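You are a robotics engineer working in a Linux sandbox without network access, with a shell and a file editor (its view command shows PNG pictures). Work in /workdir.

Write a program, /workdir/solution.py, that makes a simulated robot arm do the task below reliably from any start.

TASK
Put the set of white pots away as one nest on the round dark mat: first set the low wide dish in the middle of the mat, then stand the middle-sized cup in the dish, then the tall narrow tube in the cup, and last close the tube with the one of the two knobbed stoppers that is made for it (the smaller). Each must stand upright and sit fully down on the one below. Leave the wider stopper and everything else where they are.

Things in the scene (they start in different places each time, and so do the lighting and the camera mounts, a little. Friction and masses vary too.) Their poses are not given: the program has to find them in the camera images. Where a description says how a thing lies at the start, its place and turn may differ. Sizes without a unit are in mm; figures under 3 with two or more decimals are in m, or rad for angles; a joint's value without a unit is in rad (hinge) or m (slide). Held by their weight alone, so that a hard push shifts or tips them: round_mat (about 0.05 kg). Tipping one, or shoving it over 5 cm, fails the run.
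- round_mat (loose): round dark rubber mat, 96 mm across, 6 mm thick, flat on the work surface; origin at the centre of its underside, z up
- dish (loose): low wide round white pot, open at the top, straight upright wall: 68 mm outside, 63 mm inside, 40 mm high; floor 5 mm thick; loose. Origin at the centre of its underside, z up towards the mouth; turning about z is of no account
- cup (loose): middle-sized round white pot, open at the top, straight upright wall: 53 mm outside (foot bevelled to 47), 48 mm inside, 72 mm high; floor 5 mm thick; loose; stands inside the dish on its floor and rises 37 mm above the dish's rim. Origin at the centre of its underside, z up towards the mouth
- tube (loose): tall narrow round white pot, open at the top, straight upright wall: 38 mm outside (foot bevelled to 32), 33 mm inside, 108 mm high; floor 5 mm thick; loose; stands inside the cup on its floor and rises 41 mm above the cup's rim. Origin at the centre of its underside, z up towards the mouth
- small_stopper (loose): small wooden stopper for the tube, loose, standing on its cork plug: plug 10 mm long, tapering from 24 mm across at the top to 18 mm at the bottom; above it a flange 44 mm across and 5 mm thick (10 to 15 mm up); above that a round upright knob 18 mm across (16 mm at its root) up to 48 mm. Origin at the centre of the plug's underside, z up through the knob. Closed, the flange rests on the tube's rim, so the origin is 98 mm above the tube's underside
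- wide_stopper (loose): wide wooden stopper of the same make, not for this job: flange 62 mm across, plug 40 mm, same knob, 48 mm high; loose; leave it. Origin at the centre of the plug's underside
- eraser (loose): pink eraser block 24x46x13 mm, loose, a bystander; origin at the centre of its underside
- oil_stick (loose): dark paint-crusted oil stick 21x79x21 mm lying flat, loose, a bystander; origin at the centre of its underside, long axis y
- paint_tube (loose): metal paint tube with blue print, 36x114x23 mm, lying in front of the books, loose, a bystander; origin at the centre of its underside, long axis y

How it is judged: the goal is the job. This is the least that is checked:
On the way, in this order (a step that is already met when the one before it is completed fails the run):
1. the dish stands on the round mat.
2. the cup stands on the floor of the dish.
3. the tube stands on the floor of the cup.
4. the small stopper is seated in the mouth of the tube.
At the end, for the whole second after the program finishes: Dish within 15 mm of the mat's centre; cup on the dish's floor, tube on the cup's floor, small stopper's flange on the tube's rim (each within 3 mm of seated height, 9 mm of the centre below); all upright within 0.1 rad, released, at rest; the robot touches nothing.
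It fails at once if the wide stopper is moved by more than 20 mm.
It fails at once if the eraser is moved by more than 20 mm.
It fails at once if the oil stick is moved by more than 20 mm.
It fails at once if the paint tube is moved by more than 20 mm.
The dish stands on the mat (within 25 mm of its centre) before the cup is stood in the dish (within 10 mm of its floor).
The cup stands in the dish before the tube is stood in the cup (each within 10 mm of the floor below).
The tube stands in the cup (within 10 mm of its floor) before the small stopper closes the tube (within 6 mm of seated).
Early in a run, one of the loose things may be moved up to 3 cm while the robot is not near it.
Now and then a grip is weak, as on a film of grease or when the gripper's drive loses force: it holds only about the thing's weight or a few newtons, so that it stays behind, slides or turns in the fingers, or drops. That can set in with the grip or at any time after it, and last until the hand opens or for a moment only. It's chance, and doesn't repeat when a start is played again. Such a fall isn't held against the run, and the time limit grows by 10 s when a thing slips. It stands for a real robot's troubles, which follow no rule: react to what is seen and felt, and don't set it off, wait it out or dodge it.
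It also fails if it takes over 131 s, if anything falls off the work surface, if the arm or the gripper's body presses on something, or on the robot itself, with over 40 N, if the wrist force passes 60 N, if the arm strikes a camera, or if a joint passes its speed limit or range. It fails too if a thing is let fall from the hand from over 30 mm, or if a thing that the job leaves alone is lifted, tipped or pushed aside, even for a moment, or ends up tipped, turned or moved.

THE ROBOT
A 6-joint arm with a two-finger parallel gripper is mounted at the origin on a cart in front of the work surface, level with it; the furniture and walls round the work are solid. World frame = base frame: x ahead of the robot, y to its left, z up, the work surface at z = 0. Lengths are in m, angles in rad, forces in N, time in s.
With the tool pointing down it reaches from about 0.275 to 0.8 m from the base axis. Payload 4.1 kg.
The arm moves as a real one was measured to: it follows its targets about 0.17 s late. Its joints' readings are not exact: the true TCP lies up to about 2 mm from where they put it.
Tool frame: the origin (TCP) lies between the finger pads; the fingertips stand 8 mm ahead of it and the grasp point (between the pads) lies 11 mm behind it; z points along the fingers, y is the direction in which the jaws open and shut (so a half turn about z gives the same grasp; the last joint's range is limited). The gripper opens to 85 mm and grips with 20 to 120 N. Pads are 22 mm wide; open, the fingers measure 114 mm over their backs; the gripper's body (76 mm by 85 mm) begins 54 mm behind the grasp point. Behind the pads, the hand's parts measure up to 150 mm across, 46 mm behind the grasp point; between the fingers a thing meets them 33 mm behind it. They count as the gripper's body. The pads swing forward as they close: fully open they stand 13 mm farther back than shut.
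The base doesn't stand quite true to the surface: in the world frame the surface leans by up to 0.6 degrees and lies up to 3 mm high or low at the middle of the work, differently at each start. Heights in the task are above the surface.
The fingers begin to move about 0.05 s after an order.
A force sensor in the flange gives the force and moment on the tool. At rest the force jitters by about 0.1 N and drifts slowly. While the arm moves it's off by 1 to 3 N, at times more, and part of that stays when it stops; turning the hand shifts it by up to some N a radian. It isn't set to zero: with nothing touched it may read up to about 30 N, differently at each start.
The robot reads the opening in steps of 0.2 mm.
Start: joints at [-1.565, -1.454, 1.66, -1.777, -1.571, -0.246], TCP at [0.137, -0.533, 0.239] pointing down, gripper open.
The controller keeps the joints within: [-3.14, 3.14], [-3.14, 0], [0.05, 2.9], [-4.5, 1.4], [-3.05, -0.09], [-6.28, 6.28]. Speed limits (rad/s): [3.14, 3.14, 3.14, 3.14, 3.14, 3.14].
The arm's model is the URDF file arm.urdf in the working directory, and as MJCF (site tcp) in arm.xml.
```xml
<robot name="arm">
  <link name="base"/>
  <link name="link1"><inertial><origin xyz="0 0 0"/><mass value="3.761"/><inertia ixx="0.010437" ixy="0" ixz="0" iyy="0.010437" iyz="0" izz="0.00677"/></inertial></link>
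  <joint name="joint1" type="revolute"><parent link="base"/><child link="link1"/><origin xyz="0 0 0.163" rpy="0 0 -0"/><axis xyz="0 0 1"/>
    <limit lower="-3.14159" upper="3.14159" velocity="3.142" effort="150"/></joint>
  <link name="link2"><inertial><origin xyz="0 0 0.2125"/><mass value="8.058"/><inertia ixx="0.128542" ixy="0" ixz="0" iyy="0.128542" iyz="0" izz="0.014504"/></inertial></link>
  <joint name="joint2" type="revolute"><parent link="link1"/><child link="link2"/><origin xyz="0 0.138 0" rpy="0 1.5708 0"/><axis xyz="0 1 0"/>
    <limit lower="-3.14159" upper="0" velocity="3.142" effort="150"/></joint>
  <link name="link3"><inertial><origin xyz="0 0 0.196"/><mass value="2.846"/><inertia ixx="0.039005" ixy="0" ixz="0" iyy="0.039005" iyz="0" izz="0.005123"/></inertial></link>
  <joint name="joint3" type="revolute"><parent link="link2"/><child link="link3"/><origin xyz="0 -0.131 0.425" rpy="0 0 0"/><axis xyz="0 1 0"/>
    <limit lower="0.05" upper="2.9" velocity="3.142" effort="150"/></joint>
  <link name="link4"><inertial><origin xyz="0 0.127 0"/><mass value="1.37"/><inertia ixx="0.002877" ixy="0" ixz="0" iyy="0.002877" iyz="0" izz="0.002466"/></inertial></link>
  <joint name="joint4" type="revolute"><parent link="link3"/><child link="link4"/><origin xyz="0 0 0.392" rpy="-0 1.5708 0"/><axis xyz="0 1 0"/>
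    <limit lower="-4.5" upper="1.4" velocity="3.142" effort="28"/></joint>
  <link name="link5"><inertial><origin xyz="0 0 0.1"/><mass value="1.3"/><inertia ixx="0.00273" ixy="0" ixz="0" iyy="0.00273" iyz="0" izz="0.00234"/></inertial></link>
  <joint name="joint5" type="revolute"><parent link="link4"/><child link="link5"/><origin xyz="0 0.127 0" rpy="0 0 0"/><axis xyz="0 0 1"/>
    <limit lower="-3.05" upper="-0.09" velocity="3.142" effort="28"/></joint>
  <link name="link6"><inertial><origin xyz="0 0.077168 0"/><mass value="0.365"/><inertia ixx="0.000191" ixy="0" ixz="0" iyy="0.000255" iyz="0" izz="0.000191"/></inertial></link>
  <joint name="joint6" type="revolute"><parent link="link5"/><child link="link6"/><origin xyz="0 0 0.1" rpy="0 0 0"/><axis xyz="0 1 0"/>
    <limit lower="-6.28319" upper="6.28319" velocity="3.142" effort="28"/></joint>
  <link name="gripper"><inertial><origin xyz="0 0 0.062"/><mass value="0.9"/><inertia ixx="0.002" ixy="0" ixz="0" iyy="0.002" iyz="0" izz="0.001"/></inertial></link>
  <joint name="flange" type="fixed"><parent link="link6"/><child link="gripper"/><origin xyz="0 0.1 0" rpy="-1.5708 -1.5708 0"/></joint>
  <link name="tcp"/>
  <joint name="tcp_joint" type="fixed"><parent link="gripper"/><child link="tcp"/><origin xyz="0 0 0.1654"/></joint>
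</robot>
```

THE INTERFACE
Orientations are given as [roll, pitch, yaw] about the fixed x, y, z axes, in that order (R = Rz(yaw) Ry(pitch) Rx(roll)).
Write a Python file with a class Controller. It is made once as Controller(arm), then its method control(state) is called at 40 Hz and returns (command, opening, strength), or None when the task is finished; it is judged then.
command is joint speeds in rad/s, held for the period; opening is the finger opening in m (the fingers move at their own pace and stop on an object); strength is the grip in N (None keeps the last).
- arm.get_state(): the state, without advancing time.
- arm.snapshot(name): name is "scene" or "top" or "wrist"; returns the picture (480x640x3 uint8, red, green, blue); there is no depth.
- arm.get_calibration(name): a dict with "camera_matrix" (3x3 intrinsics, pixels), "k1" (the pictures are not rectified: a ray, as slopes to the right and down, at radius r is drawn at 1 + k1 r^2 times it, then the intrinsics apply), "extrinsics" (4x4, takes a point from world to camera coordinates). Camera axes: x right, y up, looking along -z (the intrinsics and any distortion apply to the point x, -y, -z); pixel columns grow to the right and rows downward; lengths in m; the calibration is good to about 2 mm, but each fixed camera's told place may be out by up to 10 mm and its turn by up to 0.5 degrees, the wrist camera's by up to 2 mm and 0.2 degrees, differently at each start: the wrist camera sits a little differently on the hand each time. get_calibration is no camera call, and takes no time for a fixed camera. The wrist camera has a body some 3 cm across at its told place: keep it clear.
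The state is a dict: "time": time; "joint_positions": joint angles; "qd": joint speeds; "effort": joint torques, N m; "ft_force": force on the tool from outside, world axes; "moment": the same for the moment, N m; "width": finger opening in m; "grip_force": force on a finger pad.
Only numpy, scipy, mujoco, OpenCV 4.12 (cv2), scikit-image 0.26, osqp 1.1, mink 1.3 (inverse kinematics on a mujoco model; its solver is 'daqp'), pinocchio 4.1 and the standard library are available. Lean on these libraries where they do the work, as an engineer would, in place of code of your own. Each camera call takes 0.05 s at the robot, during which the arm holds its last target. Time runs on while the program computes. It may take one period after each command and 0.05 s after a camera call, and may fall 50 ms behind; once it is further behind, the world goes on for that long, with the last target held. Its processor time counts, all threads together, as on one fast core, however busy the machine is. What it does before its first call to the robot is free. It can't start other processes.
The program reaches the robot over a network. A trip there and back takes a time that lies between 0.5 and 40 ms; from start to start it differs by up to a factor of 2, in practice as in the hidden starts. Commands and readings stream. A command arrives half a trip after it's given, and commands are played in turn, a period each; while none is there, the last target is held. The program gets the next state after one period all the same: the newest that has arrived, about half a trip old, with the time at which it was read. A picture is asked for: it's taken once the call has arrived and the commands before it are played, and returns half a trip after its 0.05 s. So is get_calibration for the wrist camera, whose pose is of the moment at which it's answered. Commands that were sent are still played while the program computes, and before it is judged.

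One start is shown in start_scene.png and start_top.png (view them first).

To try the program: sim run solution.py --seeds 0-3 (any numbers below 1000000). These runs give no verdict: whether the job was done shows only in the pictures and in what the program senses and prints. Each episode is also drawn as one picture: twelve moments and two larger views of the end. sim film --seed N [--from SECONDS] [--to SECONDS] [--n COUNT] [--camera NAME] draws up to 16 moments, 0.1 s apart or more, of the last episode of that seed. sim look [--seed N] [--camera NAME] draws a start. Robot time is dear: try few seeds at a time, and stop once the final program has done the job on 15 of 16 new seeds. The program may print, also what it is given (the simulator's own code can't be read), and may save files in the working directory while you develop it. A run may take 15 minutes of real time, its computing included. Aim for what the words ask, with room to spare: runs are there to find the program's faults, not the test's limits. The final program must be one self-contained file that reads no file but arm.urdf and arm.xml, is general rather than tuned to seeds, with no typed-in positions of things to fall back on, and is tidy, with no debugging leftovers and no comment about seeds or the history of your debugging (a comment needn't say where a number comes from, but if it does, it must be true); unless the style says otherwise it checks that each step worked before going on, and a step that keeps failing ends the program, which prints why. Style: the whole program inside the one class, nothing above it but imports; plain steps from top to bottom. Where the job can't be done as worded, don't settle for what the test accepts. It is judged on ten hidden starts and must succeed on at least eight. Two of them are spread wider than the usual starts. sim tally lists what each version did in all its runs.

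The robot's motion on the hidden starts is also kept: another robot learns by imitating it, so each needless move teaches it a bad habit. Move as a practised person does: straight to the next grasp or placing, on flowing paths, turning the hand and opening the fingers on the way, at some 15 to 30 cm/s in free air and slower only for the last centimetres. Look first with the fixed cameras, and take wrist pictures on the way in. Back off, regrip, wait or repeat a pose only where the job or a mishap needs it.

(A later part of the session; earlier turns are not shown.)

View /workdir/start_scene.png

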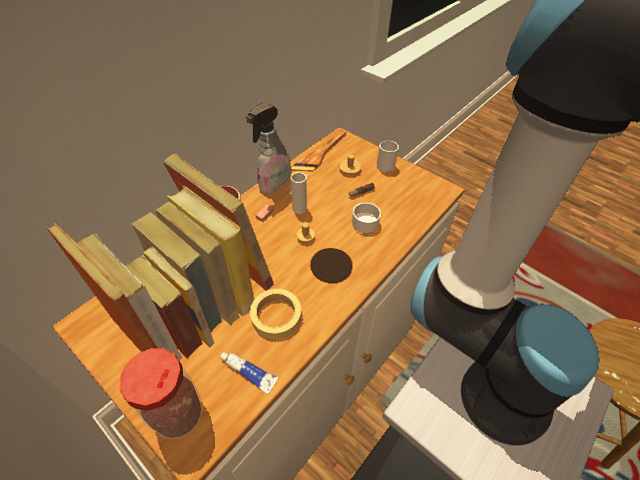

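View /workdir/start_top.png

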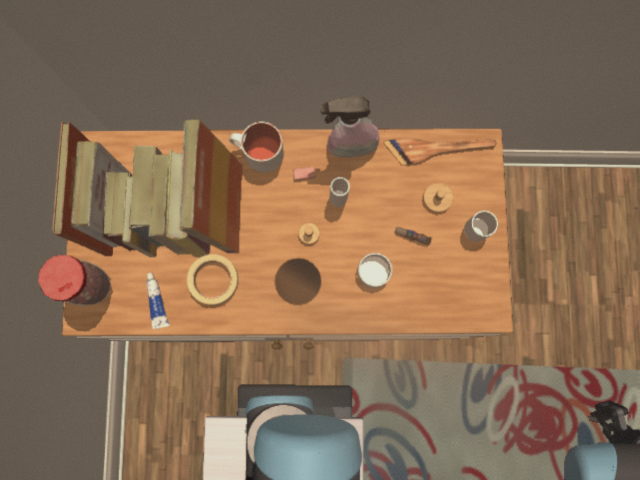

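```bash
cd /workdir && sed -n 1,600p solution.py
```

```bash
cd /workdir && sed -n 600,1200p solution.py | head -c 29000
```

```text
from collections import deque
from itertools import product

import cv2
import mink
import mujoco
import numpy as np
from scipy.interpolate import CubicHermiteSpline
from scipy.ndimage import gaussian_filter1d
from scipy.spatial.transform import Rotation


class Controller:
    """Nests dish, cup and tube on the mat and closes the tube with the small stopper.

    A hand's pose is (x, y, z, yaw, pitch) of the TCP; pitch 0 points straight down.
    A fallen thing's lie is (x, y, z) of its middle and (heading, tilt) of its axis.
    The steps are generators that yield one command per control period.
    """

    DT = 0.025
    STRENGTH = 25.0
    TRIES = 6  # at putting one thing in its place
    RECOVERIES = 3  # in a row, after one mishap
    REACH = 0.06  # how far a thing may be from where the top camera saw it
    PICTURE_AGE = 0.057  # age of a wrist picture when the call returns

    # Each thing is recognised by a circle (rim or flange) of RADIUS, EDGE above its underside.
    RADIUS = dict(mat=0.048, dish=0.034, cup=0.0265, tube=0.019, wide_stopper=0.031, stopper=0.022)
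    EDGE = dict(mat=0.006, dish=0.040, cup=0.072, tube=0.108, wide_stopper=0.015, stopper=0.015)
    HEIGHT = dict(EDGE, wide_stopper=0.048, stopper=0.048)
    KNOB_RADIUS = 0.0087
    GOOD_FIT = dict(mat=0.6, dish=0.68, cup=0.68, tube=0.68, wide_stopper=0.52, stopper=0.52)
    POTS = ("dish", "cup", "tube")

    # For a thing that has fallen: its sections (radius and height at the bottom, then at the top)
    # and the tilts at which it can rest on a flat surface.
    SECTIONS = dict(
        dish=[(0.0337, 0.0, 0.0337, 0.040)],
        cup=[(0.0232, 0.0, 0.0262, 0.004), (0.0262, 0.004, 0.0262, 0.072)],
        tube=[(0.0158, 0.0, 0.0188, 0.004), (0.0188, 0.004, 0.0188, 0.108)],
        stopper=[(0.0088, 0.0, 0.0117, 0.010), (0.0212, 0.010, 0.0215, 0.015), (0.0078, 0.015, 0.0088, 0.048)],
    )
    REST_TILTS = dict(dish=(0, 1.571), cup=(0, 1.571), tube=(0, 1.571), stopper=(0, 0.71, 1.94))

    # The job in order: what each thing goes on, and how far above that one's underside it sits.
    BELOW = dict(dish="mat", cup="dish", tube="cup", stopper="tube")
    SEAT = dict(dish=0.006, cup=0.005, tube=0.005, stopper=0.098)
    GRIP_HEIGHT = dict(dish=0.018, cup=0.048, tube=0.082, stopper=0.030)
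    GRIP_WIDTH = dict(dish=0.068, cup=0.053, tube=0.038, stopper=0.018)
    OPEN_TO_GRIP = dict(dish=0.085, cup=0.080, tube=0.065, stopper=0.050)
    LET_GO = 0.012  # extra opening on release
    GAP = 0.003  # the last stretch of a set-down is felt for

    # The work surface (x0, x1, y0, y1) and the fixed furniture to keep clear of (..., height).
    SURFACE = (0.32, 0.76, -0.47, 0.47)
    FURNITURE = dict(
        books=(0.48, 0.69, 0.10, 0.47, 0.295),
        jar=(0.37, 0.48, 0.35, 0.47, 0.20),
        tape=(0.372, 0.484, 0.095, 0.21, 0.03),
        mug=(0.657, 0.745, 0.005, 0.093, 0.105),
        mug_handle=(0.69, 0.73, 0.08, 0.12, 0.1),
        bottle=(0.688, 0.765, -0.195, -0.07, 0.15),
        bottle_head=(0.704, 0.76, -0.165, -0.066, 0.245),
        brush=(0.677, 0.74, -0.45, -0.205, 0.02),
        wall=(0.93, 1.0, -0.8, 0.5, 0.6),
    )
    ROUND_FURNITURE = ("jar", "tape", "mug", "bottle")
    CELL = 0.004  # of the height map
    CORNER = np.array([0.0, -0.8])
    MARGINS = np.arange(12) * CELL

    def __init__(self, arm):
        cv2.setNumThreads(1)
        self.arm = arm
        self.model = mujoco.MjModel.from_xml_path("arm.xml")
        self.target = mink.Configuration(self.model)
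        self.scratch = mink.Configuration(self.model)
        self.task = mink.FrameTask("tcp", "site", position_cost=1.0, orientation_cost=0.3)
        self.limits = [mink.ConfigurationLimit(self.model),
                       mink.VelocityLimit(self.model, {f"joint{i}": 2.4 for i in range(1, 7)})]
        self.cells = self.grid(self.CORNER, self.CORNER + (1.0, 1.3), self.CELL, 0.01)
        x, y = self.cells[..., 0], self.cells[..., 1]
        self.furniture = np.full(x.shape, -0.01, np.float32)
        for name, (x0, x1, y0, y1, height) in self.FURNITURE.items():
            offset = (2 * x - x0 - x1) / (x1 - x0), (2 * y - y0 - y1) / (y1 - y0)
            inside = np.linalg.norm(offset, 2 if name in self.ROUND_FURNITURE else np.inf, axis=0) < 1.001
            self.furniture[inside] = np.maximum(self.furniture[inside], height)
        self.clutter = np.zeros(x.shape, bool)  # low bystanders
        self.at = {}  # where the underside of each thing is
        self.surveyed = {}  # where the top camera saw it at the start
        self.stood = {}  # where the wrist camera saw it standing on the surface
        self.unseen = set(self.RADIUS)  # not yet seen by the wrist camera
        self.mistaken = []  # what the top camera wrongly took for the stopper
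        self.nest = ["mat"]  # what is in place so far, from the bottom up
        self.held = None
        self.hang = np.zeros(3)  # underside of the held thing in the tool frame
        self.lean = 0.0  # the hand's pitch at which the held thing is upright
        self.opening = 0.085
        self.queue = np.zeros((0, 5))  # pose changes of the periods to come
        self.forces = deque(maxlen=24)
        self.steps = self.run()

    def control(self, state):
        self.state = state
        self.forces.append(state["ft_force"])
        return next(self.steps, None)

    # ------------------------------------------------------------------ the job

    def run(self):
        self.target.update(self.state["joint_positions"])
        tool = self.tool()
        self.pose = np.r_[tool[:3, 3], np.arctan2(tool[1, 0], tool[0, 0]), 0.0]
        self.wrist = self.arm.get_calibration("wrist")
        self.mount = self.wrist["extrinsics"] @ tool
        self.home = self.pose.copy()
        self.survey()

        tries = dict.fromkeys(self.BELOW, 0)
        while "stopper" not in self.nest:
            name = list(self.BELOW)[len(self.nest) - 1]
            tries[name] += 1
            trouble = (yield from self.pick(name)) or (yield from self.place(name))
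            for _ in range(self.RECOVERIES):
                if trouble and tries[name] < self.TRIES:
                    print(f"{name}: {trouble}")
                    trouble = yield from self.recover(name)
            if trouble:
                print(f"Giving up on the {name} after repeated failures; the last: {trouble}.")
                yield from self.put_down()
                return
            if self.seated(name):
                self.nest.append(name)
            elif name == "cup" and not self.seated("dish"):
                self.nest.pop()

        yield from self.move_to_height(self.pose[2] + 0.06)
        yield from self.wait(0.2)
        for name, below in self.BELOW.items():
            verdict = "sits" if self.seated(name) else "does NOT sit right"
            off = 1000 * np.hypot(*(self.at[name] - self.at[below])[:2])
            print(f"The {name} {verdict} on the {below}, {off:.1f} mm off its centre.")

    def seat(self, name):
        return self.at[self.BELOW[name]] + (0, 0, self.SEAT[name])

    def seated(self, name):
        off = self.at[name] - self.seat(name)
        return np.hypot(*off[:2]) < (0.012 if name == "dish" else 0.009) and abs(off[2]) < 0.007

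    def pick(self, name):
        """Grips the standing thing from above. Like every step, returns what went wrong, if anything."""

        def aim():
            return self.best_turn(self.at[name] + (0, 0, self.GRIP_HEIGHT[name]))

        def look(view):
            return self.update(view, name, self.REACH)

        self.opening = self.OPEN_TO_GRIP[name]
        entry = self.HEIGHT[name] - self.GRIP_HEIGHT[name] + 0.008
        away = self.at[name] + (0, 0, self.GRIP_HEIGHT[name]) - self.pose[:3]
        if np.hypot(*away[:2]) < 0.005 and abs(away[2]) < entry and abs(self.pose[4]) < 0.25:
            self.add_stroke((*away, 0, 0), self.profile(np.linalg.norm(away), 0.15))  # the fingers are round it
        elif trouble := (yield from self.approach([name], aim, look, entry)):
            return trouble
        return (yield from self.follow()) or (yield from self.grip(name, self.pose[4]))

    def grip(self, name, lean):
        """Closes the fingers, slowly as they meet the thing, and checks that they hold it."""
        width = self.GRIP_WIDTH[name]
        for _ in range(40):
            self.opening = max(0.0, self.opening - (0.004 if self.opening > width + 0.008 else 0.0015))
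            yield self.tick()
            if self.firm() and abs(self.state["width"] - width) < 0.005:
                self.opening, self.held, self.lean = 0.0, name, lean
                self.hang = self.transform(np.linalg.inv(self.tool()), self.at[name]) * (1, 0, 1)
                return None
        return "no firm grip"

    def firm(self):
        return self.state["grip_force"] > 0.68 * self.STRENGTH

    def dropped(self):
        return self.state["width"] < self.GRIP_WIDTH[self.held] - 0.007

    def place(self, name):
        """Sets the held thing down on the one below it and checks that it sits there."""
        below = self.BELOW[name]

        def aim():
            spot = self.seat(name) + (0, 0, self.GAP)
            return self.holding_at(spot, self.best_turn(spot + (0, 0, self.hang[2]))[3], self.lean)

        def look(view):
            self.check_nest(view)
            return self.check_hold(view)

        trouble = yield from self.approach(self.nest, aim, look, self.HEIGHT[below] - self.SEAT[name])
        trouble = trouble or (yield from self.lower())
        if trouble:
            return trouble
        yield from self.set_down(self.GAP)
        if not (self.update(self.picture("wrist"), name, 0.012) and self.seated(name)):
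            return "not seen to sit right"
        return None

    def lower(self):
        """Plays the queued descent. If the grip gives way or catches again, measures the hold anew."""
        up = self.rotation(self.queue_end())[2]
        underside = self.queue_end()[2] + up @ self.hang
        while len(self.queue):
            was_firm = self.firm()
            if trouble := (yield from self.follow(1)):
                return trouble
            if self.firm() != was_firm:
                yield from self.recoil()
                if trouble := (yield from self.follow(8)):
                    return trouble
                if not self.check_hold(self.picture("wrist")):
                    return "turned in the fingers"
                self.queue_height(min(self.pose[2], underside - up @ self.hang))
        return None

    def set_down(self, gap):
        """Lowers the held thing slowly until it is felt to stand, and lets go.

        A slack grip cannot pass on the touch, so then the hand only closes the expected gap.
        """
        expected = self.pose[2] - gap
        while self.push()[2] < 2.5 and self.tool()[2, 3] > expected - (0.006 if self.firm() else 0.0):
            self.add_stroke((0, 0, -0.007 * self.DT, 0, 0), [1.0])
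            yield self.tick()
        self.at[self.held] = self.transform(self.tool(), self.hang)
        self.opening = self.GRIP_WIDTH[self.held] + self.LET_GO
        self.held = None
        yield from self.recoil()
        for _ in range(30):
            yield self.tick()
            if self.state["width"] > self.opening - 0.005:
                break

    # ------------------------------------------------------------------ mishaps

    def recover(self, name):
        """Ends with an empty hand and the thing standing at a known place."""
        yield from self.put_down()
        if name == "stopper" and name in self.unseen and len(self.mistaken) < 2:
            # Wood on wood is faint from above, so try the next best place.
            self.mistaken.append((name, self.surveyed[name]))
            place, score = self.spot(self.first_view, name, [*self.surveyed.items(), *self.mistaken])
            if score > 0.7 * self.spot(self.first_view, name, list(self.surveyed.items())[:-1])[1]:
                self.surveyed[name] = place
                self.at[name] = self.on_surface_at(place + self.top_camera_error())
                return None
        self.unseen.discard(name)
        self.opening = self.OPEN_TO_GRIP[name]
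        yield from self.wait(0.15 + (self.opening - self.state["width"]) / 0.14)
        view = self.picture("wrist")
        for guess in (self.at[name], self.seat(name), self.on_surface_at(self.pose)):
            place, quality, in_sight = self.locate(view, name, guess, 0.05)
            if quality > 1.18 * self.GOOD_FIT[name] and in_sight > 0.55 and self.stands_level(name, place):
                self.at[name] = place
                return None

        # It has rolled away or toppled: clear the top camera's view and look for it.
        self.map_heights([name])
        yield from self.move_to_height(max(self.pose[2], 0.17))
        if trouble := (yield from self.move(self.home)):
            return trouble
        yield from self.wait(0.3)
        return (yield from self.stand_up(name, self.search(self.picture("top"), name)))

    def stand_up(self, name, lie):
        """Looks closely at the lost thing and, if it has toppled, stands it on a free spot."""
        for _ in range(4):
            if trouble := (yield from self.move(self.lookout(lie))):
                return trouble
            yield from self.wait(0.3)
            view = self.picture("wrist")
            lie, score = self.fit_lie(view, name, lie)
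            if score < (0.12 if name in self.POTS else 0.055):
                return "cannot be found"
            self.at[name] = self.underside(name, lie)
            view = self.without(view, self.fallen_hull(name, lie))
            self.check_nest(view)
            self.look_around(view, [name], reach=0.25)
            if lie[4] < 0.06 or (lie[4] < 0.2 and self.stands_level(name, self.at[name])):
                return None

            plan = self.plan_righting(name, lie)
            if not plan:
                self.opening = self.GRIP_WIDTH[name] + 0.01
                plan = self.plan_righting(name, lie)
            if not plan:
                return "lies where the hand cannot get at it"
            grasp, spot, yaw, upright = plan
            lean = grasp[4] - round(np.cos(grasp[3] - lie[3])) * lie[4]
            wanted = self.resting(name, spot[0], spot[1], lie[3] + yaw - grasp[3], 0.0 if upright else lie[4])
            above, pitch = self.underside(name, wanted) + (0, 0, 0.007), lean if upright else grasp[4]
            trouble = ((yield from self.move(grasp, 0.04))
                       or (yield from self.grip(name, lean))
                       or (yield from self.move(self.holding_at(above, yaw, pitch), 0.01)))
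            if trouble:
                print(f"{name}: {trouble} while standing it up")
                yield from self.put_down()
            else:
                lie = wanted
                yield from self.set_down(0.007)
            self.opening = max(self.opening, self.GRIP_WIDTH[name] + self.LET_GO)
< truncated lines 312-319 >
...s go."""
        yield from self.recoil()
        name = self.held
        if name:
            yield from self.follow(8)
        if name and not self.dropped():
            measured = abs(self.lean - self.pose[4]) < 0.01 and self.check_hold(self.picture("wrist"))
            gap = self.GAP + 0.001 if measured else 0.02
            self.map_heights([name])
            underside = self.transform(self.tool(), self.hang)
            if np.hypot(*(underside - self.at[name])[:2]) < 0.012:  # still over where it was picked up
                height = self.pose[2] - self.tool()[2, 3] + underside[2] - self.at[name][2]
                gap = min(gap, height)
                self.queue_height(self.pose[2] - height + gap)
            else:
                body = self.body()
                height = gap - (body @ self.rotation(self.pose)[2]).min()
                poses = np.array([(*(spot + (0, 0, height)), *self.pose[3:]) for spot in self.free_spots(name, underside)])
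                self.plan(poses[np.minimum(self.room(poses, body), 0.012).argmax()], 0.01)
            if (yield from self.follow()):
                yield from self.recoil()
            if not self.dropped():
                yield from self.set_down(gap)
        self.held = None

    def stands_level(self, name, place):
        """Whether a thing at this place has level ground: its seat, the mat or the bare surface."""
        off_mat = np.hypot(*(place - self.at["mat"])[:2])
        if np.linalg.norm(place - self.seat(name)) < 0.008 or (name == "dish" and off_mat < 0.04):
            return True
        return off_mat > self.RADIUS["mat"] + self.SECTIONS[name][0][0] and abs(place[2]) < 0.012

    def lookout(self, lie):
        """A pose from which the wrist camera looks into one end of a fallen thing."""
        yaws = self.nearest_yaw(lie[3] + np.array([0, np.pi]), self.pose[3])
        poses = np.array([(lie[0] + 0.045 * np.cos(yaw), lie[1] + 0.045 * np.sin(yaw), 0, yaw, 0) for yaw in yaws])
        poses[:, 2] = np.maximum(self.floor(poses, self.body(), 0.02) + 0.02, 0.14)
        if np.hypot(*(lie[:2] - self.at["mat"][:2])) < 0.09:
            poses[:, 2] = np.maximum(poses[:, 2], 0.18)
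        return poses[np.argmin(poses[:, 2] + 0.01 * abs(yaws - self.pose[3]))]

    def free_spots(self, name, near):
        """Places on the surface with room round them for the thing, the nearest first."""
        empty = (self.heights[0] < 0) & self.on_surface(self.cells, 0.01) & (self.cells[..., 1] < 0.1)
        room = cv2.distanceTransform(empty.astype(np.uint8), cv2.DIST_L2, 5)[::6, ::6] * self.CELL
        spots = self.cells[::6, ::6][room > min(self.RADIUS[name] + 0.035, 0.9 * room.max())]
        return [self.on_surface_at(spot) for spot in sorted(spots, key=lambda spot: np.hypot(*(spot - near)[:2]))]

    def side_grasps(self, name, lie, heights):
        """Clear grasps across a fallen thing at these heights on it, the best first.

        Each comes with its height and with the pitch it would take to stand the thing up.
        """
        fingers = np.vstack(self.hand_parts(self.GRIP_WIDTH[name])[:2])
        height, side, slant = np.reshape(np.meshgrid(heights, (1, -1), np.radians(np.arange(-30, 61, 7.5))), (3, -1))
        poses = np.c_[lie[:3] + np.outer(height - self.HEIGHT[name] / 2, self.axis(lie)),
                      self.nearest_yaw(lie[3] + np.pi * (side < 0), self.pose[3]), side * slant]
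        lowest = self.on_surface_at(lie)[2] + 0.004 - (self.rotation(poses)[:, 2] @ fingers.T).min(1)
        poses[:, 2] = np.maximum(poses[:, 2], lowest)
        lean = side * (slant - lie[4])
        room = self.room(poses, self.body())
        cost = np.maximum(abs(slant), abs(lean)) + 0.03 * abs(poses[:, 3] - self.pose[3])
        cost += 40 * np.maximum(0, 0.008 - room) + 10 * abs(height - heights[0])
        return [(poses[i], height[i], lean[i]) for i in np.argsort(cost) if room[i] >= 0 and abs(lean[i]) < 2]

    def plan_righting(self, name, lie):
        """A grasp, the spot and yaw at which to put the thing, and whether it will stand there.

        If it cannot be stood up from where it lies, it is to be laid where it can. None if neither works.
        """
        heights = self.HEIGHT[name] - np.array([0.021, 0.012, 0.03] if name in self.POTS else [0.011])
        grasps = self.side_grasps(name, lie, heights)
        options = sorted(product(self.free_spots(name, lie[:3]), np.radians(np.arange(-180, 180, 30))),
                         key=lambda option: np.hypot(*(option[0][:2] - lie[:2])) + 0.08 * abs(option[1]))[:500]
        body = self.body()

        for grasp, height, lean in [g for g in grasps if abs(g[2]) < 1.1 and self.arm_clear(g[0])][:4]:
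            poses = np.array([(*(spot + (0, 0, height)), grasp[3] + turn, lean) for spot, turn in options])
            for i in np.flatnonzero(self.room(poses, body) > 0.01)[:25]:
                if self.arm_clear(grasp, poses[i]):
                    return grasp, options[i][0], poses[i, 3], True

        grasp = next((g[0] for g in sorted(grasps, key=lambda g: abs(g[0][4])) if self.arm_clear(g[0])), None)
        for spot, turn in options if grasp is not None else []:
            laid = self.resting(name, spot[0], spot[1], lie[3] + turn, lie[4])
            if self.heights[3][self.cell_of(self.fallen_hull(name, laid))].max() > 0:
                continue
            for later, _, lean in self.side_grasps(name, laid, heights[:1])[:1]:
                pose = np.r_[later[:3], grasp[3] + turn, grasp[4]]
                if (abs(lean) < 1.05 and self.room(np.array([later, pose]), body).min() > 0.01
                        and self.arm_clear(later) and self.arm_clear(grasp, pose)):
                    return grasp, spot, pose[3], False
        return None

    def arm_clear(self, first, last=None):
        """Whether the arm reaches a slanted pose, and from there another, without touching anything."""
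        path = [first] if last is None else np.linspace(first, last, 6)
        self.scratch.update(self.target.q)
        hand = np.vstack(self.hand_parts(self.opening)[2:])
        ball = np.vstack([0.05 * self.circle(8) - (0, 0, 0.04), 0.025 * self.circle(6) - (0, 0, 0.065)])
        before = self.pose
        for pose in path:
            for between in [*np.linspace(before, pose, 8), pose, pose]:
                speeds = self.step_towards(self.scratch, between, 1.0)
            before = pose
            joints = self.scratch.data.xpos[3:7]
            links = np.vstack([np.linspace(a, b, 6) for a, b in zip(joints, joints[1:])])
            reached = np.linalg.norm(self.task.compute_error(self.scratch)) < 0.002 and abs(speeds).max() < 0.02
            if (not reached or abs(pose[3]) > 4.6 or not -2.75 < self.scratch.q[4] < -0.4 or self.scratch.q[2] < 0.5
                    or self.room(np.pad(links, ((0, 0), (0, 2))), ball).min() < 0.012
                    or pose[2] + (hand @ self.rotation(pose)[2]).min() < self.on_surface_at(pose)[2] + 0.008):
                return False
        return True

    # ------------------------------------------------------------------ moving

    def tick(self):
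        """The command that takes the arm one period further along the queued path."""
        if len(self.queue):
            self.pose = self.pose + self.queue[0]
            self.queue = self.queue[1:]
        return self.step_towards(self.target, self.pose, self.DT), self.opening, self.STRENGTH

    def wait(self, seconds):
        for _ in range(round(seconds / self.DT)):
            yield self.tick()

    def push(self):
        """The force on the hand beyond what the sensor has read of late."""
        return self.state["ft_force"] - np.median(self.forces, 0)

    def queue_end(self):
        return self.pose + self.queue.sum(0)

    def recoil(self):
        """Drops the queued path and takes back the target's lead in height over the arm."""
        self.queue = self.queue[:0]
        lead = self.pose[2] - self.tool()[2, 3]
        periods = 1 + int(abs(lead) / 0.01)
        self.add_stroke((0, 0, -lead, 0, 0), np.full(periods, 1 / periods))
        yield from self.wait(periods * self.DT)

    def queue_height(self, z):
        self.add_stroke((0, 0, z - self.pose[2], 0, 0), self.profile(z - self.pose[2], 0.18))

    def move_to_height(self, z):
        self.queue_height(z)
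        yield from self.wait(len(self.queue) * self.DT)

    def move(self, goal, entry=-0.02):
        self.plan(goal, entry)
        return (yield from self.follow(need_firm=True))

    def approach(self, names, aim, look, entry):
        """Flows towards the pose aim() at the named things, correcting it from two wrist pictures.

        The last `entry` metres are straight down; they are left in the queue.
        """
        self.map_heights(names)
        departure, arrival = self.plan(aim(), entry)
        trouble = yield from self.follow(departure + 8, need_firm=True)
        if trouble := trouble or (yield from self.follow(arrival - departure - 18)):
            return trouble
        view = self.picture("wrist")
        seen = look(view)
        self.look_around(view, names)
        arrival = self.steer(aim(), entry)
        if trouble := (yield from self.follow(max(10, arrival))):
            return trouble
        if not (look(self.picture("wrist")) or seen):
            return "not seen where it should be"
        self.steer(aim(), entry)
        return None

    def follow(self, periods=None, need_firm=False):
        """Plays the queued path, or some periods of it, while feeling for a bump or a failing grip."""
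        for _ in range(len(self.queue) if periods is None else periods):
            rising = len(self.queue) and self.queue[0, 2] > 0
            yield self.tick()
            if np.linalg.norm(self.push()) > (30 if rising else 10):
                return "bumped into something"
            if self.held and self.dropped():
                return "slipped out of the fingers"
            if self.held and need_firm and not self.firm():
                return "the grip went slack"
        return None

    def profile(self, distance, speed):
        """Shares of a stroke per period: a smooth start, a steady stretch and a smooth stop."""
        ramp = np.clip(np.sqrt(abs(distance) / 0.45), 0.075, 0.5)
        steady = max(abs(distance) / speed, ramp)
        shares = np.convolve(np.ones(round(steady / self.DT)), np.hanning(round(ramp / self.DT) + 2)[1:-1])
        return shares / shares.sum()

    def add_stroke(self, change, shares, delay=0):
        """Lays a stroke over the queued ones, so that they blend into one path."""
        end = delay + len(shares)
        self.queue = np.pad(self.queue, ((0, max(0, end - len(self.queue))), (0, 0)))
        self.queue[delay:end] += np.outer(shares, change)

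    def span(self, change):
        """Length of a level move, a turn counting as some distance."""
        return max(np.hypot(*change[:2]), 0.16 * abs(change[3]), 0.3 * abs(change[4]))

    def plan(self, goal, entry):
        """Queues an arch to the goal: rise, crossing and descent overlap as far as is clear.

        Returns the periods at which the crossing starts and ends.
        """
        self.queue = self.queue[:0]
        start, body = self.pose, self.body()
        across = (goal - start) * (1, 1, 0, 1, 1)
        over = self.profile(self.span(across), 0.245)
        progress = np.cumsum(over)
        gone, left = progress * self.span(across), (1 - progress) * self.span(across)
        room = self.room(np.array([start, goal]), body)
        margin = np.minimum(room[0] + 0.5 * gone, room[1] + 0.5 * left)
        floor = self.floor(start + np.outer(progress, across), body, margin) + 0.01
        floor[left < 0.04] = np.maximum(floor[left < 0.04], goal[2] + entry + 0.02)
        clear = min(self.floor(start[None], body, 0.016)[0] + 0.005, start[2] + 0.045)
        floor[gone < 0.02] = np.maximum(floor[gone < 0.02], clear)
        if gone[-1] < 0.006:
            floor[:] = min(start[2], goal[2])
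        top = max(goal[2], floor.max() + min(0.02, 0.2 * gone[-1]), start[2])
        floor[gone < 0.0005] = 0.0
        up = self.profile(top - start[2], 0.19)
        down = self.profile(top - goal[2], 0.15 if self.held else 0.17)

        def done(shares, delay):
            return np.interp(np.arange(len(over)) + delay, np.arange(len(shares)), np.cumsum(shares), left=0)

        departure = 0
        while np.any(start[2] + (top - start[2]) * done(up, departure) < floor - 1e-4):
            departure += 1
        height = start[2] + (top - start[2]) * done(up, departure)
        descent = max(0, len(up) - len(down))
        while np.any(height - (top - goal[2]) * done(down, departure - descent) < floor - 1e-4):
            descent += 1
        self.add_stroke((0, 0, top - start[2], 0, 0), up)
        self.add_stroke(across, over, departure)
        self.add_stroke((0, 0, goal[2] - top, 0, 0), down, descent)
        return departure, departure + len(over)

    def steer(self, goal, entry):
        """Bends the queued path to a corrected goal; returns the periods until the hand is over it.

        If the correction would not be done before the entry, the descent is put off.
        """
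        change = goal - self.queue_end()
        shares = self.profile(max(self.span(change), abs(change[2])), 0.2)
        periods_left = np.sum(self.pose[2] + np.cumsum(self.queue[:, 2]) > goal[2] + entry)
        if self.span(change) * shares[periods_left:].sum() < 0.0015 and self.span(change) < 0.025:
            self.add_stroke(change, shares)
            return len(shares) - 3
        return self.plan(goal, entry - 0.01)[1]

    # ------------------------------------------------------------------ geometry

    def tool(self, joints=None):
        self.scratch.update(self.state["joint_positions"] if joints is None else joints)
        return self.scratch.get_transform_frame_to_world("tcp", "site").as_matrix()

    def step_towards(self, configuration, pose, seconds):
        turn = mink.SO3.from_matrix(self.rotation(pose))
        self.task.set_target(mink.SE3.from_rotation_and_translation(turn, pose[:3]))
        speeds = mink.solve_ik(configuration, [self.task], seconds, "daqp", 1e-8, limits=self.limits)
        configuration.integrate_inplace(speeds, seconds)
        return speeds

    @staticmethod
    def rotation(pose):
        angles = np.stack([np.full_like(pose[..., 3], np.pi), pose[..., 4], pose[..., 3]], -1)
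        return Rotation.from_euler("xyz", angles).as_matrix()

    @staticmethod
    def nearest_yaw(yaw, present):
        """The same direction as the yaw, as little turn from the present as the last joint allows."""
        present = np.clip(present, -1.4, 1.4)
        return present + (yaw - present + np.pi) % (2 * np.pi) - np.pi

    def holding_at(self, underside, yaw, pitch):
        """The pose that brings the held thing's underside to the given point."""
```

```text
        """The pose that brings the held thing's underside to the given point."""
        pose = np.r_[underside, yaw, pitch]
        pose[:3] -= self.rotation(pose) @ self.hang
        return pose

    def on_surface_at(self, place):
        """The point of the surface under a place, going by the things seen standing near it."""
        known = np.array([(*place[:2], 0.0), *self.stood.values()])
        weights = np.r_[1.0, 1 / (0.01 + np.sum((known[1:, :2] - place[:2]) ** 2, 1))]
        return np.r_[place[:2], np.average(known[:, 2], weights=weights)]

    @staticmethod
    def axis(lie):
        heading, tilt = lie[..., 3], lie[..., 4]
        return np.stack([np.sin(tilt) * np.cos(heading), np.sin(tilt) * np.sin(heading), np.cos(tilt)], -1)

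    def resting(self, name, x, y, heading, tilt):
        """The lie (or lies) in which the thing, so tilted, touches the surface."""
        radii, heights = np.reshape(self.SECTIONS[name], (-1, 2)).T
        drop = np.multiply.outer(abs(np.sin(tilt)), radii) + np.multiply.outer(np.cos(tilt), self.HEIGHT[name] / 2 - heights)
        return np.stack([x, y, self.on_surface_at(np.r_[np.mean(x), np.mean(y)])[2] + drop.max(-1), heading, tilt], -1)

    @staticmethod
    def transform(frame, points):
        return points @ frame[:3, :3].T + frame[:3, 3]

    @staticmethod
    def grid(low, high, step, z):
        x, y = np.meshgrid(np.arange(low[0], high[0], step), np.arange(low[1], high[1], step), indexing="ij")
        return np.dstack([x, y, np.full_like(x, z)])

    @staticmethod
    def circle(count):
        angle = np.linspace(0, 2 * np.pi, count, endpoint=False)
        return np.c_[np.cos(angle), np.sin(angle), np.zeros(count)]

    def hull(self, name):
        """Points that enclose an upright thing, from its underside."""
        ring = self.circle(20)
        if name in self.POTS or name == "mat":
            levels = (self.RADIUS[name], 0.0), (self.RADIUS[name], self.HEIGHT[name])
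        else:
            levels = (0.009, 0.0), (self.RADIUS[name], 0.01), (self.RADIUS[name], 0.015), (0.009, 0.048)
        return np.vstack([radius * ring + (0, 0, z) for radius, z in levels])

    def fallen_hull(self, name, lie):
        """Points that enclose a fallen thing with a little to spare."""
        return lie[:3] - 1.2 * (self.hull(name) - (0, 0, self.HEIGHT[name] / 2)) @ self.rotation(lie).T

    def underside(self, name, lie):
        return lie[:3] - self.axis(lie) * self.HEIGHT[name] / 2

    def hand_parts(self, opening):
        """The hand as boxes of points in the tool frame; the first four are the fingers."""
        half, tip = opening / 2, 0.008 - 0.013 * (max(opening, 0.0) / 0.085) ** 2.4
        boxes = [((-0.011, half, tip - 0.038), (0.011, half + 0.0145, tip)),
                 ((-0.011, -half - 0.0145, tip - 0.038), (0.011, -half, tip)),
                 ((-0.02, half + 0.005, -0.08), (0.02, half + 0.033, tip - 0.038)),
                 ((-0.02, -half - 0.033, -0.08), (0.02, -half - 0.005, tip - 0.038)),
                 ((-0.02, -0.075, -0.115), (0.02, 0.075, tip - 0.065)),  # knuckles
                 ((-0.038, -0.043, -0.145), (0.038, 0.043, -0.065)),  # body
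                 ((0.04, -0.018, -0.155), (0.1, 0.024, -0.115))]  # camera
        wrist = [radius * self.circle(20) + (0, 0, z)
                 for radius, z in ((0.04, -0.17), (0.04, -0.2), (0.05, -0.23), (0.05, -0.27), (0.05, -0.31))]
        return [np.mgrid[tuple(slice(a, b, 1j * np.ceil((b - a) / step + 1))
                               for a, b, step in zip(low, high, (0.013, 0.013, 0.04)))].reshape(3, -1).T
                for low, high in boxes] + wrist

    def body(self):
        """Points of the hand, with room to let go, and of what it holds, in the tool frame."""
        if not self.held:
            return np.vstack(self.hand_parts(self.opening))
        load = self.hang + self.hull(self.held) @ self.rotation(np.r_[0, 0, 0, 0, self.lean])
        return np.vstack(self.hand_parts(self.GRIP_WIDTH[self.held] + self.LET_GO) + [load])

    def map_heights(self, but):
        """Maps the height of everything but the named things, widened by each of the margins."""
        clutter_top = self.on_surface_at(self.at[but[-1]])[2] + 0.023
        loose, fixed = np.where(self.clutter, clutter_top, -0.01).astype(np.float32), self.furniture
        for name, place in sorted(self.at.items(), key=lambda item: item[1][2] + self.HEIGHT[item[0]]):
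            if name != self.held and name not in but:
                row, column = map(int, self.cell_of(place))
                cv2.circle(loose, (column, row), round(self.RADIUS[name] / self.CELL),
                           place[2] + self.HEIGHT[name], cv2.FILLED)
        self.heights = np.empty((len(self.MARGINS), *loose.shape), np.float32)
        for layer, margin in enumerate(self.MARGINS):
            self.heights[layer] = np.maximum(loose, fixed)
            kernel = cv2.getStructuringElement(cv2.MORPH_RECT if layer % 2 else cv2.MORPH_CROSS, (3, 3))
            loose = cv2.dilate(loose, kernel)
            if margin < 0.018:  # only loose things need the wide margins: they may get moved
                fixed = cv2.dilate(fixed, kernel)

    def cell_of(self, points):
        """Rows and columns of the height map."""
        cells = np.rint((points[..., :2] - self.CORNER) / self.CELL).astype(int)
        cells = np.clip(cells, 0, np.array(self.furniture.shape) - 1)
        return cells[..., 0], cells[..., 1]

    def footprint(self, poses, body):
        """The cells under the body's points in each pose, and the points' heights over the TCP."""
        points = body @ self.rotation(poses).transpose(0, 2, 1)
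        return *self.cell_of(points + poses[:, None, :3]), points[..., 2]

    def floor(self, poses, body, margins):
        """The lowest TCP height at which each pose keeps its margin."""
        rows, columns, rise = self.footprint(poses, body)
        layers = np.clip(np.atleast_1d(margins) / self.CELL + 1e-6, 0, len(self.MARGINS) - 1).astype(int)
        return (np.maximum(self.heights[layers[:, None], rows, columns], 0.01) - rise).max(1)

    def crowding(self, poses, body):
        """For each margin up to 2 cm and each pose, how many of the body's points are within it."""
        rows, columns, rise = self.footprint(poses, body)
        return np.sum(self.heights[:6, rows, columns] + 0.004 > rise + poses[:, 2:3], 2)

    def room(self, poses, body):
        """The sideways clearance of each pose, up to 2 cm; negative if it collides."""
        return (np.sum(self.crowding(poses, body) == 0, 0) - 1) * self.CELL

    def best_turn(self, position):
        """The pose at the position that has the most room for the least turning and climbing.

        An empty hand points straight down, unless it must lean away from something tall.
        """
        end, body, under_way = self.queue_end(), self.body(), len(self.queue) > 0
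        if under_way and self.room(np.r_[position, end[3:]][None], body)[0] > 0:
            return np.r_[position, end[3:]]
        swing = 0.0 if under_way else np.arctan2(position[1], position[0]) - np.arctan2(end[1], end[0])
        turns = np.radians(np.arange(-180, 181, 12))
        best, best_cost = None, np.inf
        for pitch, extra in [(self.lean, 0.0)] if self.held else [(0.0, 0.0), (0.22, 2.8), (-0.22, 2.8)]:
            if best_cost <= extra:
                break
            poses = np.array([(*position, end[3] + swing + turn, pitch) for turn in turns])
            crowding = self.crowding(poses, body)
            cost = np.array([12, 5, 2.5, 1.5, 0.7, 0.3]) @ (crowding > 0) + 0.03 * crowding.sum(0)
            cost += extra * (not under_way) + abs(turns) + 4 * under_way * ((turns != 0) | (abs(pitch - end[4]) > 0.1)) + 100 * (abs(poses[:, 3]) > 4.5)
            shortlist = np.argsort(cost)[:8]
            ways = np.linspace(self.pose, poses[shortlist], 7)[1:-1].reshape(-1, 5)
            climb = self.floor(ways, body, 0.02).reshape(5, -1).max(0)
            cost = cost[shortlist] + 15 * np.maximum(climb - position[2] - 0.1, 0)
            if cost.min() < best_cost:
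                best, best_cost = poses[shortlist[cost.argmin()]], cost.min()
        return best

    # ------------------------------------------------------------------ seeing

    def picture(self, camera):
        """A picture with its calibration and a mask of what the hand leaves in sight."""
        before = self.arm.get_state()
        image = self.arm.snapshot(camera)
        after = self.arm.get_state()
        sight = np.ones(image.shape[:2], np.uint8)
        if camera != "wrist":
            return dict(self.arm.get_calibration(camera), image=image, sight=sight)
        track = CubicHermiteSpline(*([before[key], after[key]] for key in ("time", "joint_positions", "qd")))
        tool = self.tool(track(after["time"] - self.PICTURE_AGE))
        view = dict(self.wrist, extrinsics=self.mount @ np.linalg.inv(tool), image=image, sight=sight, tool=tool)
        for part in self.hand_parts(after["width"])[:4]:
            view = self.without(view, self.transform(tool, part))
        return view

    def without(self, view, points):
        """The view with the outline of the points taken out of sight."""
        if self.transform(view["extrinsics"], points)[:, 2].max() > -0.02:
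            return view
        outline = cv2.convexHull(np.rint(self.project(view, points)).astype(np.int32))
        sight = cv2.fillConvexPoly(view["sight"].copy(), outline, 0)
        return dict(view, sight=cv2.polylines(sight, [outline], True, 0, 5))

    def past_held(self, view):
        if not self.held:
            return view
        return self.without(view, self.transform(view["tool"], self.hang) + self.hull(self.held))

    def project(self, view, points):
        seen = self.transform(view["extrinsics"], points).astype(np.float32)
        right, down = seen[..., 0] / -seen[..., 2], seen[..., 1] / seen[..., 2]
        scale = 1 + view["k1"] * np.minimum(right ** 2 + down ** 2, 2)
        k = view["camera_matrix"]
        return np.stack([k[0, 0] * scale * right + k[0, 2], k[1, 1] * scale * down + k[1, 2]], -1).astype(np.float32)

    def sample(self, view, points):
        """Colours at a 2-D array of world points, and which of the points are in sight."""
        pixels = self.project(view, points)
        colours = cv2.remap(view["image"], pixels, None, cv2.INTER_LINEAR, borderMode=cv2.BORDER_REPLICATE)
        return colours.astype(np.float32), cv2.remap(view["sight"], pixels, None, cv2.INTER_NEAREST) > 0

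    @staticmethod
    def edge_field(colours, noise):
        """Cosine and sine of twice the edge normal's angle, fading out for edges under the noise."""
        smooth = cv2.GaussianBlur(colours, (0, 0), 0.6)
        a, b = cv2.Scharr(smooth, -1, 0, 1, scale=1 / 32), cv2.Scharr(smooth, -1, 1, 0, scale=1 / 32)
        aa, bb, ab = (cv2.transform(product, np.ones((1, 3)) / 3) for product in (a * a, b * b, a * b))
        total = aa + bb + noise ** 2
        return (aa - bb) / total, 2 * ab / total

    def ring_score(self, colours, sight, radius, noise):
        """For each cell, the share of a circle round it (radius in cells) that runs along edges."""
        i, j = np.mgrid[(slice(-int(radius) - 3, int(radius) + 4),) * 2]
        weight = np.exp(-0.5 * ((np.hypot(i, j) - radius) / 0.6) ** 2)
        kernel = weight / weight.sum() * np.exp(2j * np.arctan2(j, i))
        cos, sin = self.edge_field(colours, noise)
        return cv2.filter2D(cos * sight, -1, kernel.real.copy()) + cv2.filter2D(sin * sight, -1, kernel.imag.copy())

    @staticmethod
    def disc_share(mask, radius):
        disc = cv2.getStructuringElement(cv2.MORPH_ELLIPSE, (2 * int(radius) + 1,) * 2)
        return cv2.filter2D(mask.astype(np.float32), -1, disc / disc.sum())

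    def on_surface(self, points, margin):
        x0, x1, y0, y1 = self.SURFACE
        return np.all((points[..., :2] > (x0 + margin, y0 + margin)) & (points[..., :2] < (x1 - margin, y1 - margin)), -1)

    def wood_colour(self, view):
        points = self.cells[::4, ::4]
        colours, sight = self.sample(view, points)
        bare = sight & self.on_surface(points, 0.01) & (self.furniture[::4, ::4] < 0)
        colours = colours[bare if bare.any() else sight] + 1
        blueness = colours[:, 2] / colours[:, 0]
        return np.median(colours[blueness < 1.25 * np.percentile(blueness, 20)], 0)

    @staticmethod
    def tint(colours):
        """Evens out light and shade and stresses hue, to tell one wood from another."""
        level = 120 * np.log(colours + 20)
        grey = level.mean(2, keepdims=True)
        return grey + 2.5 * cv2.GaussianBlur(level - grey, (0, 0), 0.6)

    def spot(self, view, name, taken):
        """The best place for the standing thing in the top picture, and how well it fits there."""
        step = 0.002
        x0, x1, y0, y1 = self.SURFACE
        points = self.grid((x0 - 0.04, y0 - 0.04), (x1, y1 - 0.15), step, self.EDGE[name])
        colours, sight = self.sample(view, points)
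        red, green, blue = np.moveaxis((colours + 1) / self.wood_colour(view), 2, 0)
        radius = self.RADIUS[name] / step
        if name == "mat":
            score = self.ring_score(colours, sight, radius, 2.0) * self.disc_share(red < 0.6, radius - 1)
        elif name in self.POTS:
            white = (blue > 1.35 * red) & (blue > 0.5)
            score = self.ring_score(colours, sight, radius, 2.0) * self.disc_share(white, radius - 1)
        else:
            knob_colours, _ = self.sample(view, points + (0, 0, self.HEIGHT[name] - self.EDGE[name]))
            knob = self.ring_score(self.tint(knob_colours), sight, self.KNOB_RADIUS / step, 2.0)
            flange = self.ring_score(self.tint(colours), sight, 0.98 * radius, 2.0)
            score = 0.7 * flange + 0.3 * cv2.dilate(knob, np.ones((3, 3)))
            score *= self.disc_share((green > 0.92 * red) & (blue < 1.6 * red) & (red > 0.35), radius - 1.5)
            score *= np.clip(2 * self.disc_share(green > 0.85, radius - 1.5), 0.8, 1)  # a pot's shadow is round too
        free = self.on_surface(points, 0.0) & (self.furniture[self.cell_of(points)] < 0.025)
        for other, place in taken:
            apart = np.linalg.norm(points[..., :2] - place[:2], axis=2)
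            free &= apart > self.RADIUS[other] + self.RADIUS[name] - 0.008
        best = np.unravel_index(np.argmax(score * free), score.shape)
        return points[best] * (1, 1, 0), score[best]

    def survey(self):
        """Finds all the things, the large ones first, in one picture from above."""
        view = self.picture("top")
        for name in self.RADIUS:
            self.at[name] = self.spot(view, name, self.at.items())[0]
        self.surveyed, self.first_view = dict(self.at), view
        self.map_clutter(view, np.s_[:, :])

    def top_camera_error(self):
        """How far the things stand from where the top camera puts them."""
        errors = [(place - self.surveyed[name]) * (1, 1, 0) for name, place in self.stood.items()]
        return np.median([error for error in errors if np.linalg.norm(error) < 0.025] or [np.zeros(3)], 0)

    def map_clutter(self, view, window):
        """Marks what is neither wood nor a known thing as a low bystander."""
        wood = self.wood_colour(view)
        for name, place in self.at.items():
            if name != self.held:
                view = self.without(view, place + self.hull(name) * (1.1, 1.1, 1))
        colours, sight = self.sample(view, self.cells[window])
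        red, _, blue = np.moveaxis((colours + 1) / wood, 2, 0)
        odd = (blue > 1.35 * red) & sight & self.on_surface(self.cells[window], 0.02)
        odd = cv2.morphologyEx(odd.astype(np.uint8), cv2.MORPH_OPEN, np.ones((3, 3))) > 0
        self.clutter[window] = np.where(sight, odd, self.clutter[window])

    def look_around(self, view, names, reach=0.15):
        """Brings the map up to date round the named things: their neighbours may have been moved."""
        centre = self.at[names[-1]]
        for other in self.RADIUS:
            if other not in (self.held, *names, *self.nest) and np.hypot(*(self.at[other] - centre)[:2]) < reach:
                rim = self.at[other] + (0, 0, self.EDGE[other]) + self.RADIUS[other] * self.circle(16)
                if self.sample(self.past_held(view), rim[None])[1].mean() > 0.4:
                    self.update(view, other, 0.04, least=0.55)
        row, column = self.cell_of(centre)
        self.map_clutter(self.past_held(view), np.s_[row - 25:row + 26, column - 25:column + 26])
        self.map_heights(names)

    def update(self, view, name, reach, least=0.35):
        """Looks for the standing thing within reach of where it was; True if enough of it is seen."""
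        place, quality, in_sight = self.locate(self.past_held(view), name, self.at[name], reach)
        if in_sight < least or quality < self.GOOD_FIT[name]:
            return False
        self.at[name] = place
        if np.linalg.norm(place - self.surveyed[name]) < self.REACH:
            self.stood[name] = place
        self.unseen.discard(name)
        for other in self.unseen:
            self.at[other] = self.on_surface_at(self.surveyed[other] + self.top_camera_error())
        return True

    def check_nest(self, view):
        """Follows the top of the nest. Among its many circles, only a very good fit may lie far off."""
        top = self.nest[-1]
        if top == "mat":
            self.update(view, top, self.REACH, least=0.25)
            return
        for reach, needed, trust, movers in ((0.003, 0.75, 0.6, self.nest), (0.04, 0.88, 1.0, self.nest[1:])):
            place, quality, in_sight = self.locate(self.past_held(view), top, self.at[top], reach, free_height=False)
            if quality > needed:
                if in_sight > 0.4:
                    shift = trust * (place - self.at[top])
                    self.at.update({name: self.at[name] + shift for name in movers})
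                return

    def check_hold(self, view):
        """Measures how far the thing hangs below the fingers; False if it has turned in them."""
        expected = self.transform(view["tool"], self.hang)
        for slide in (0.0, 0.007, 0.014, 0.021, 0.028, -0.007):
            place, quality, _ = self.locate(view, self.held, expected - (0, 0, slide), 0.004)
            if quality > self.GOOD_FIT[self.held] and np.hypot(*(place - expected)[:2]) < 0.005:
                self.hang = self.transform(np.linalg.inv(view["tool"]), place)
                return True
        return False

    def locate(self, view, name, guess, reach, free_height=True):
        """Finds a standing thing by its circles in a wrist picture.

        Returns its underside, the quality of the fit (0 to 1) and the share of it that is in sight.
        """
        stopper = "stopper" in name
        radius = self.RADIUS[name] * (0.975 if stopper else 0.99)  # the things are faceted
        step, size = 0.0011, radius + reach + 0.004
        points = self.grid(guess - size, guess + size, step, guess[2] + self.EDGE[name])
        score = self.ring_score(*self.sample(view, points), (radius - 0.00125 * (name in self.POTS)) / step, 1.0)
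        circles = [(radius, self.EDGE[name], 96)]
        if stopper:
            circles.append((self.KNOB_RADIUS, self.HEIGHT[name], 40))
            knob_points = points + (0, 0, self.HEIGHT[name] - self.EDGE[name])
            score += 0.4 * self.ring_score(*self.sample(view, knob_points), self.KNOB_RADIUS / step, 1.0)
        points[..., 2] = guess[2]
        score[np.linalg.norm(points - guess, axis=2) > reach] = 0

        best, best_merit = (guess, 0.0, 0.0), 0.0
        for _ in range(4):
            if score.max() < 0.05 or best_merit > 0.75:
                break
            peak = points[np.unravel_index(score.argmax(), score.shape)]
            score[np.linalg.norm(points - peak, axis=2) < 0.004] = 0
            place, quality, merit, in_sight = self.fit_circles(view, name, circles, peak, free_height)
            if merit > best_merit and in_sight > 0.15 and abs(place[2] - guess[2]) < 0.011:
                best, best_merit = (place, quality, in_sight), merit
        if name == "stopper" and not self.held and guess[2] > 0.05 and not self.capped(view, best[0]):
            return guess, 0.0, 0.0
        return best

    def capped(self, view, place):
        """Whether what looks like the flange is browner than the cup, and so not the tube's own rim."""
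        flange = self.sample(view, (place + (0, 0, self.EDGE["stopper"]) + 0.015 * self.circle(48))[None])
        cup = self.sample(self.without(view, place + self.hull("stopper")),
                          (self.at["cup"] + (0, 0, self.EDGE["cup"]) + 0.024 * self.circle(48))[None])
        blueness = [(colours[sight, 2] + 1) / (colours[sight, 0] + 1) for colours, sight in (flange, cup)]
        return min(map(len, blueness)) > 15 and np.median(blueness[0]) < 0.87 * np.percentile(blueness[1], 25)

    def fit_circles(self, view, name, circles, place, free_height):
        """Refines a place on pairs of edges: both sides of a rim, or the top and bottom of a disc.

        Also returns the shares of the points in sight that lie on an edge and that lie on both
        of a rim's edges, and the share of the points that are in sight.
        """
        pot = name in self.POTS
        eye = np.linalg.inv(view["extrinsics"])[:3, 3]
        outward = np.vstack([self.circle(count) for _, _, count in circles])
        model = np.vstack([radius * self.circle(count) + (0, 0, z) for radius, z, count in circles])
        thickness = (0.005 if name == "mat" else 0.003) * (model[:, 2] == self.EDGE[name])
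        for band in (0.003, 0.0015):
            offsets, spacing = np.linspace(-band, band, 31, retstep=True)
            first = place + model
            slant = np.sum((first - eye) * outward, 1) / (eye[2] - first[:, 2])
            second = first - (0.0025 * outward if pot else np.outer(thickness * (slant < 0), (0, 0, 1)))
            slopes, in_sight = [], True
            for edge in (first, second):
                colours, sight = self.sample(view, edge[:, None] + offsets[:, None] * outward[:, None])
                slope = gaussian_filter1d(colours, 0.0003 / spacing, 1, order=1, mode="nearest")
                slopes.append(np.linalg.norm(slope, axis=2) * 0.001 / spacing)
                in_sight = in_sight & sight[:, 15]
            response = (slopes[0] + 3) * (slopes[1] + 3)
            peak = np.arange(len(model)), response.argmax(1)
            found = offsets[peak[1]]
            valid = in_sight & (abs(found) < 0.9 * band) & (response[peak] > 30)
            # The apparent size gives the height, if enough of the thing shows.
            terms = np.c_[outward[:, :2], slant * (free_height and valid.mean() > 0.4)]
            weight = 1.0 * valid
            for scale in (0.002, 0.001, 0.0006, 0.0004, 0.0004):
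                shift = np.linalg.lstsq(terms * weight[:, None], found * weight, rcond=None)[0]
                error = found - terms @ shift
                weight = valid / (1 + (error / scale) ** 2)
            place = place + np.clip(shift, -0.012, 0.012)
        on_edge = valid & (abs(error) < 0.0005)
        on_both = on_edge & (np.minimum(*slopes)[peak] > 2.5) if pot else on_edge
        count = max(in_sight.sum(), 1)
        return place, on_edge.sum() / count, on_both.sum() / count, in_sight.mean()

    def search(self, view, name):
        """The likeliest lie of a lost thing, among what has changed in the top picture."""
        shift = np.eye(4)
        shift[:3, 3] = -self.top_camera_error()
        view = dict(view, extrinsics=view["extrinsics"] @ shift)
        wood = self.wood_colour(view)
        before = self.first_view["image"] / self.wood_colour(self.first_view)
        changed = abs(cv2.GaussianBlur(view["image"] / wood - before, (0, 0), 1.5)).max(2) > 0.06
        for other in self.RADIUS.keys() - {name, "mat"}:
            view = self.without(view, self.at[other] + self.hull(other))
        field = self.lie_field(view, name, 0.8, 1.5)
        if name in self.POTS:
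            likely = changed * field[..., 3]
        else:  # bared wood has changed too, but has no edges
            edges = np.hypot(*self.edge_field(view["image"].astype(np.float32), 3.0)) > 0.5
            likely = changed * edges * cv2.erode(field[..., 3], np.ones((7, 7)))
        points = self.cells + (0, 0, 0.01)
        _, likely = self.sample(dict(view, sight=likely.astype(np.uint8)), points)
        density = self.disc_share(likely & self.on_surface(points, -0.02), 0.028 / self.CELL)
        if density.max() < 0.1:  # nothing new in the open: it is where it first stood, or in the nest
            first = self.surveyed[name] + self.top_camera_error()
            _, gone = self.sample(dict(view, sight=changed.astype(np.uint8)), (first + 0.5 * self.hull(name))[None])
            near = self.at["mat"] if gone.mean() > 0.5 else first
            return self.resting(name, near[0], near[1], self.pose[3], 0.0)
        centre = points[np.unravel_index(density.argmax(), density.shape)]
        x, y, _ = self.grid(centre - 0.4 * self.HEIGHT[name], centre + 0.4 * self.HEIGHT[name], 0.002, 0).reshape(-1, 3).T
        lies = np.vstack([self.resting(name, x, y, np.full_like(x, heading), np.full_like(x, tilt))
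                          for tilt in self.REST_TILTS[name] for heading in np.arange(0, 6.28 if tilt else 0.1, 0.262)])
        return lies[self.lie_scores(view, field, name, lies).argmax()]

    def fit_lie(self, view, name, rough):
        """The thing's lie near a rough one in a wrist picture, and its score."""
        medium = self.lie_field(view, name, 1.3, 0.9)
        fields = cv2.GaussianBlur(medium, (0, 0), 1.5) * np.float32((1.6, 1.6, 1, 1)), medium, self.lie_field(view, name, 0.8, 1.5)
        lie, score = self.climb(view, fields, name, rough, 0.0)
        middle = np.array([rough, lie]) * (1, 1, 0, 0, 0)
        around = np.vstack([share * self.HEIGHT[name] * self.circle(12) for share in (0.2, 0.45)])
        prop = self.heights[4][self.footprint(middle, around)[:2]].max()
        if prop > 0:
            propped, propped_score = self.climb(view, fields, name, rough, min(prop + 0.005, 0.13))
            if propped_score > 1.2 * score:
                return propped, propped_score
        return lie, score

    def climb(self, view, fields, name, rough, prop):
        """Random search for the best lie: at rest on the surface, or leaning on things `prop` high."""
        random = np.random.default_rng(0)
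        count = 15000 if name in self.POTS and not prop else 50000
        x, y = rough[:2, None] + random.normal(0, 0.015, (2, count))
        tilt = random.uniform(0, 2.2, count) if prop else random.choice(self.REST_TILTS[name], count)
        lies = self.resting(name, x, y, random.uniform(-np.pi, np.pi, count), tilt)
        lies[:, 2] += prop * random.random(count) ** 2
        scores = self.lie_scores(view, fields[0], name, lies)

        # Take the best distinct ones and refine them on ever sharper edges, dropping the worse half.
        best = []
        axes = self.axis(lies)
        for _ in range(32):
            i = scores.argmax()
            best.append(lies[i])
            scores[(axes @ axes[i] > 0.97) & (np.linalg.norm(lies[:, :3] - lies[i, :3], axis=1) < 0.008)] = -1
        best = np.array(best)
        for field, spreads in zip(fields, ((0.003, 0.001), (0.0015, 0.0004), (0.0008, 0.00015))):
            for spread in np.geomspace(*spreads, 12):
                steps = random.normal(0, spread, (len(best), 60, 5)) * (1, 1, 1, 40, 40 * (prop > 0))
                sight_line = best[:, :3] - np.linalg.inv(view["extrinsics"])[:3, 3]
                steps[..., :3] += random.normal(0, 8 * spread, (len(best), 60, 1)) * sight_line[:, None]
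                steps[:, 0] = 0
                lies = best[:, None] + steps
                lies[..., 4] = abs(lies[..., 4])
                lowest = self.resting(name, *np.moveaxis(lies[..., [0, 1, 3, 4]], 2, 0))[..., 2]
                scores = self.lie_scores(view, field, name, lies.reshape(-1, 5)).reshape(len(best), -1)
                scores[(lies[..., 2] < lowest - 0.003) | (lies[..., 2] > lowest + prop + 0.003)] = -1
                best = lies[np.arange(len(best)), scores.argmax(1)]
            best = best[np.argsort(-scores.max(1))[:len(best) // 2]]
            if name in ("cup", "tube"):  # only the bevel tells their ends apart, so try both ways
                best[-1] = best[0] * (1, 1, 1, 1, -1) + (0, 0, 0, np.pi, np.pi)
        return best[0], scores.max()

    def lie_field(self, view, name, blur, noise):
        """Per pixel: the edge direction (two numbers), being in sight, and having the thing's colour."""
        image = cv2.GaussianBlur(view["image"].astype(np.float32), (0, 0), blur)
        red, green, blue = np.moveaxis((image + 1) / self.wood_
```

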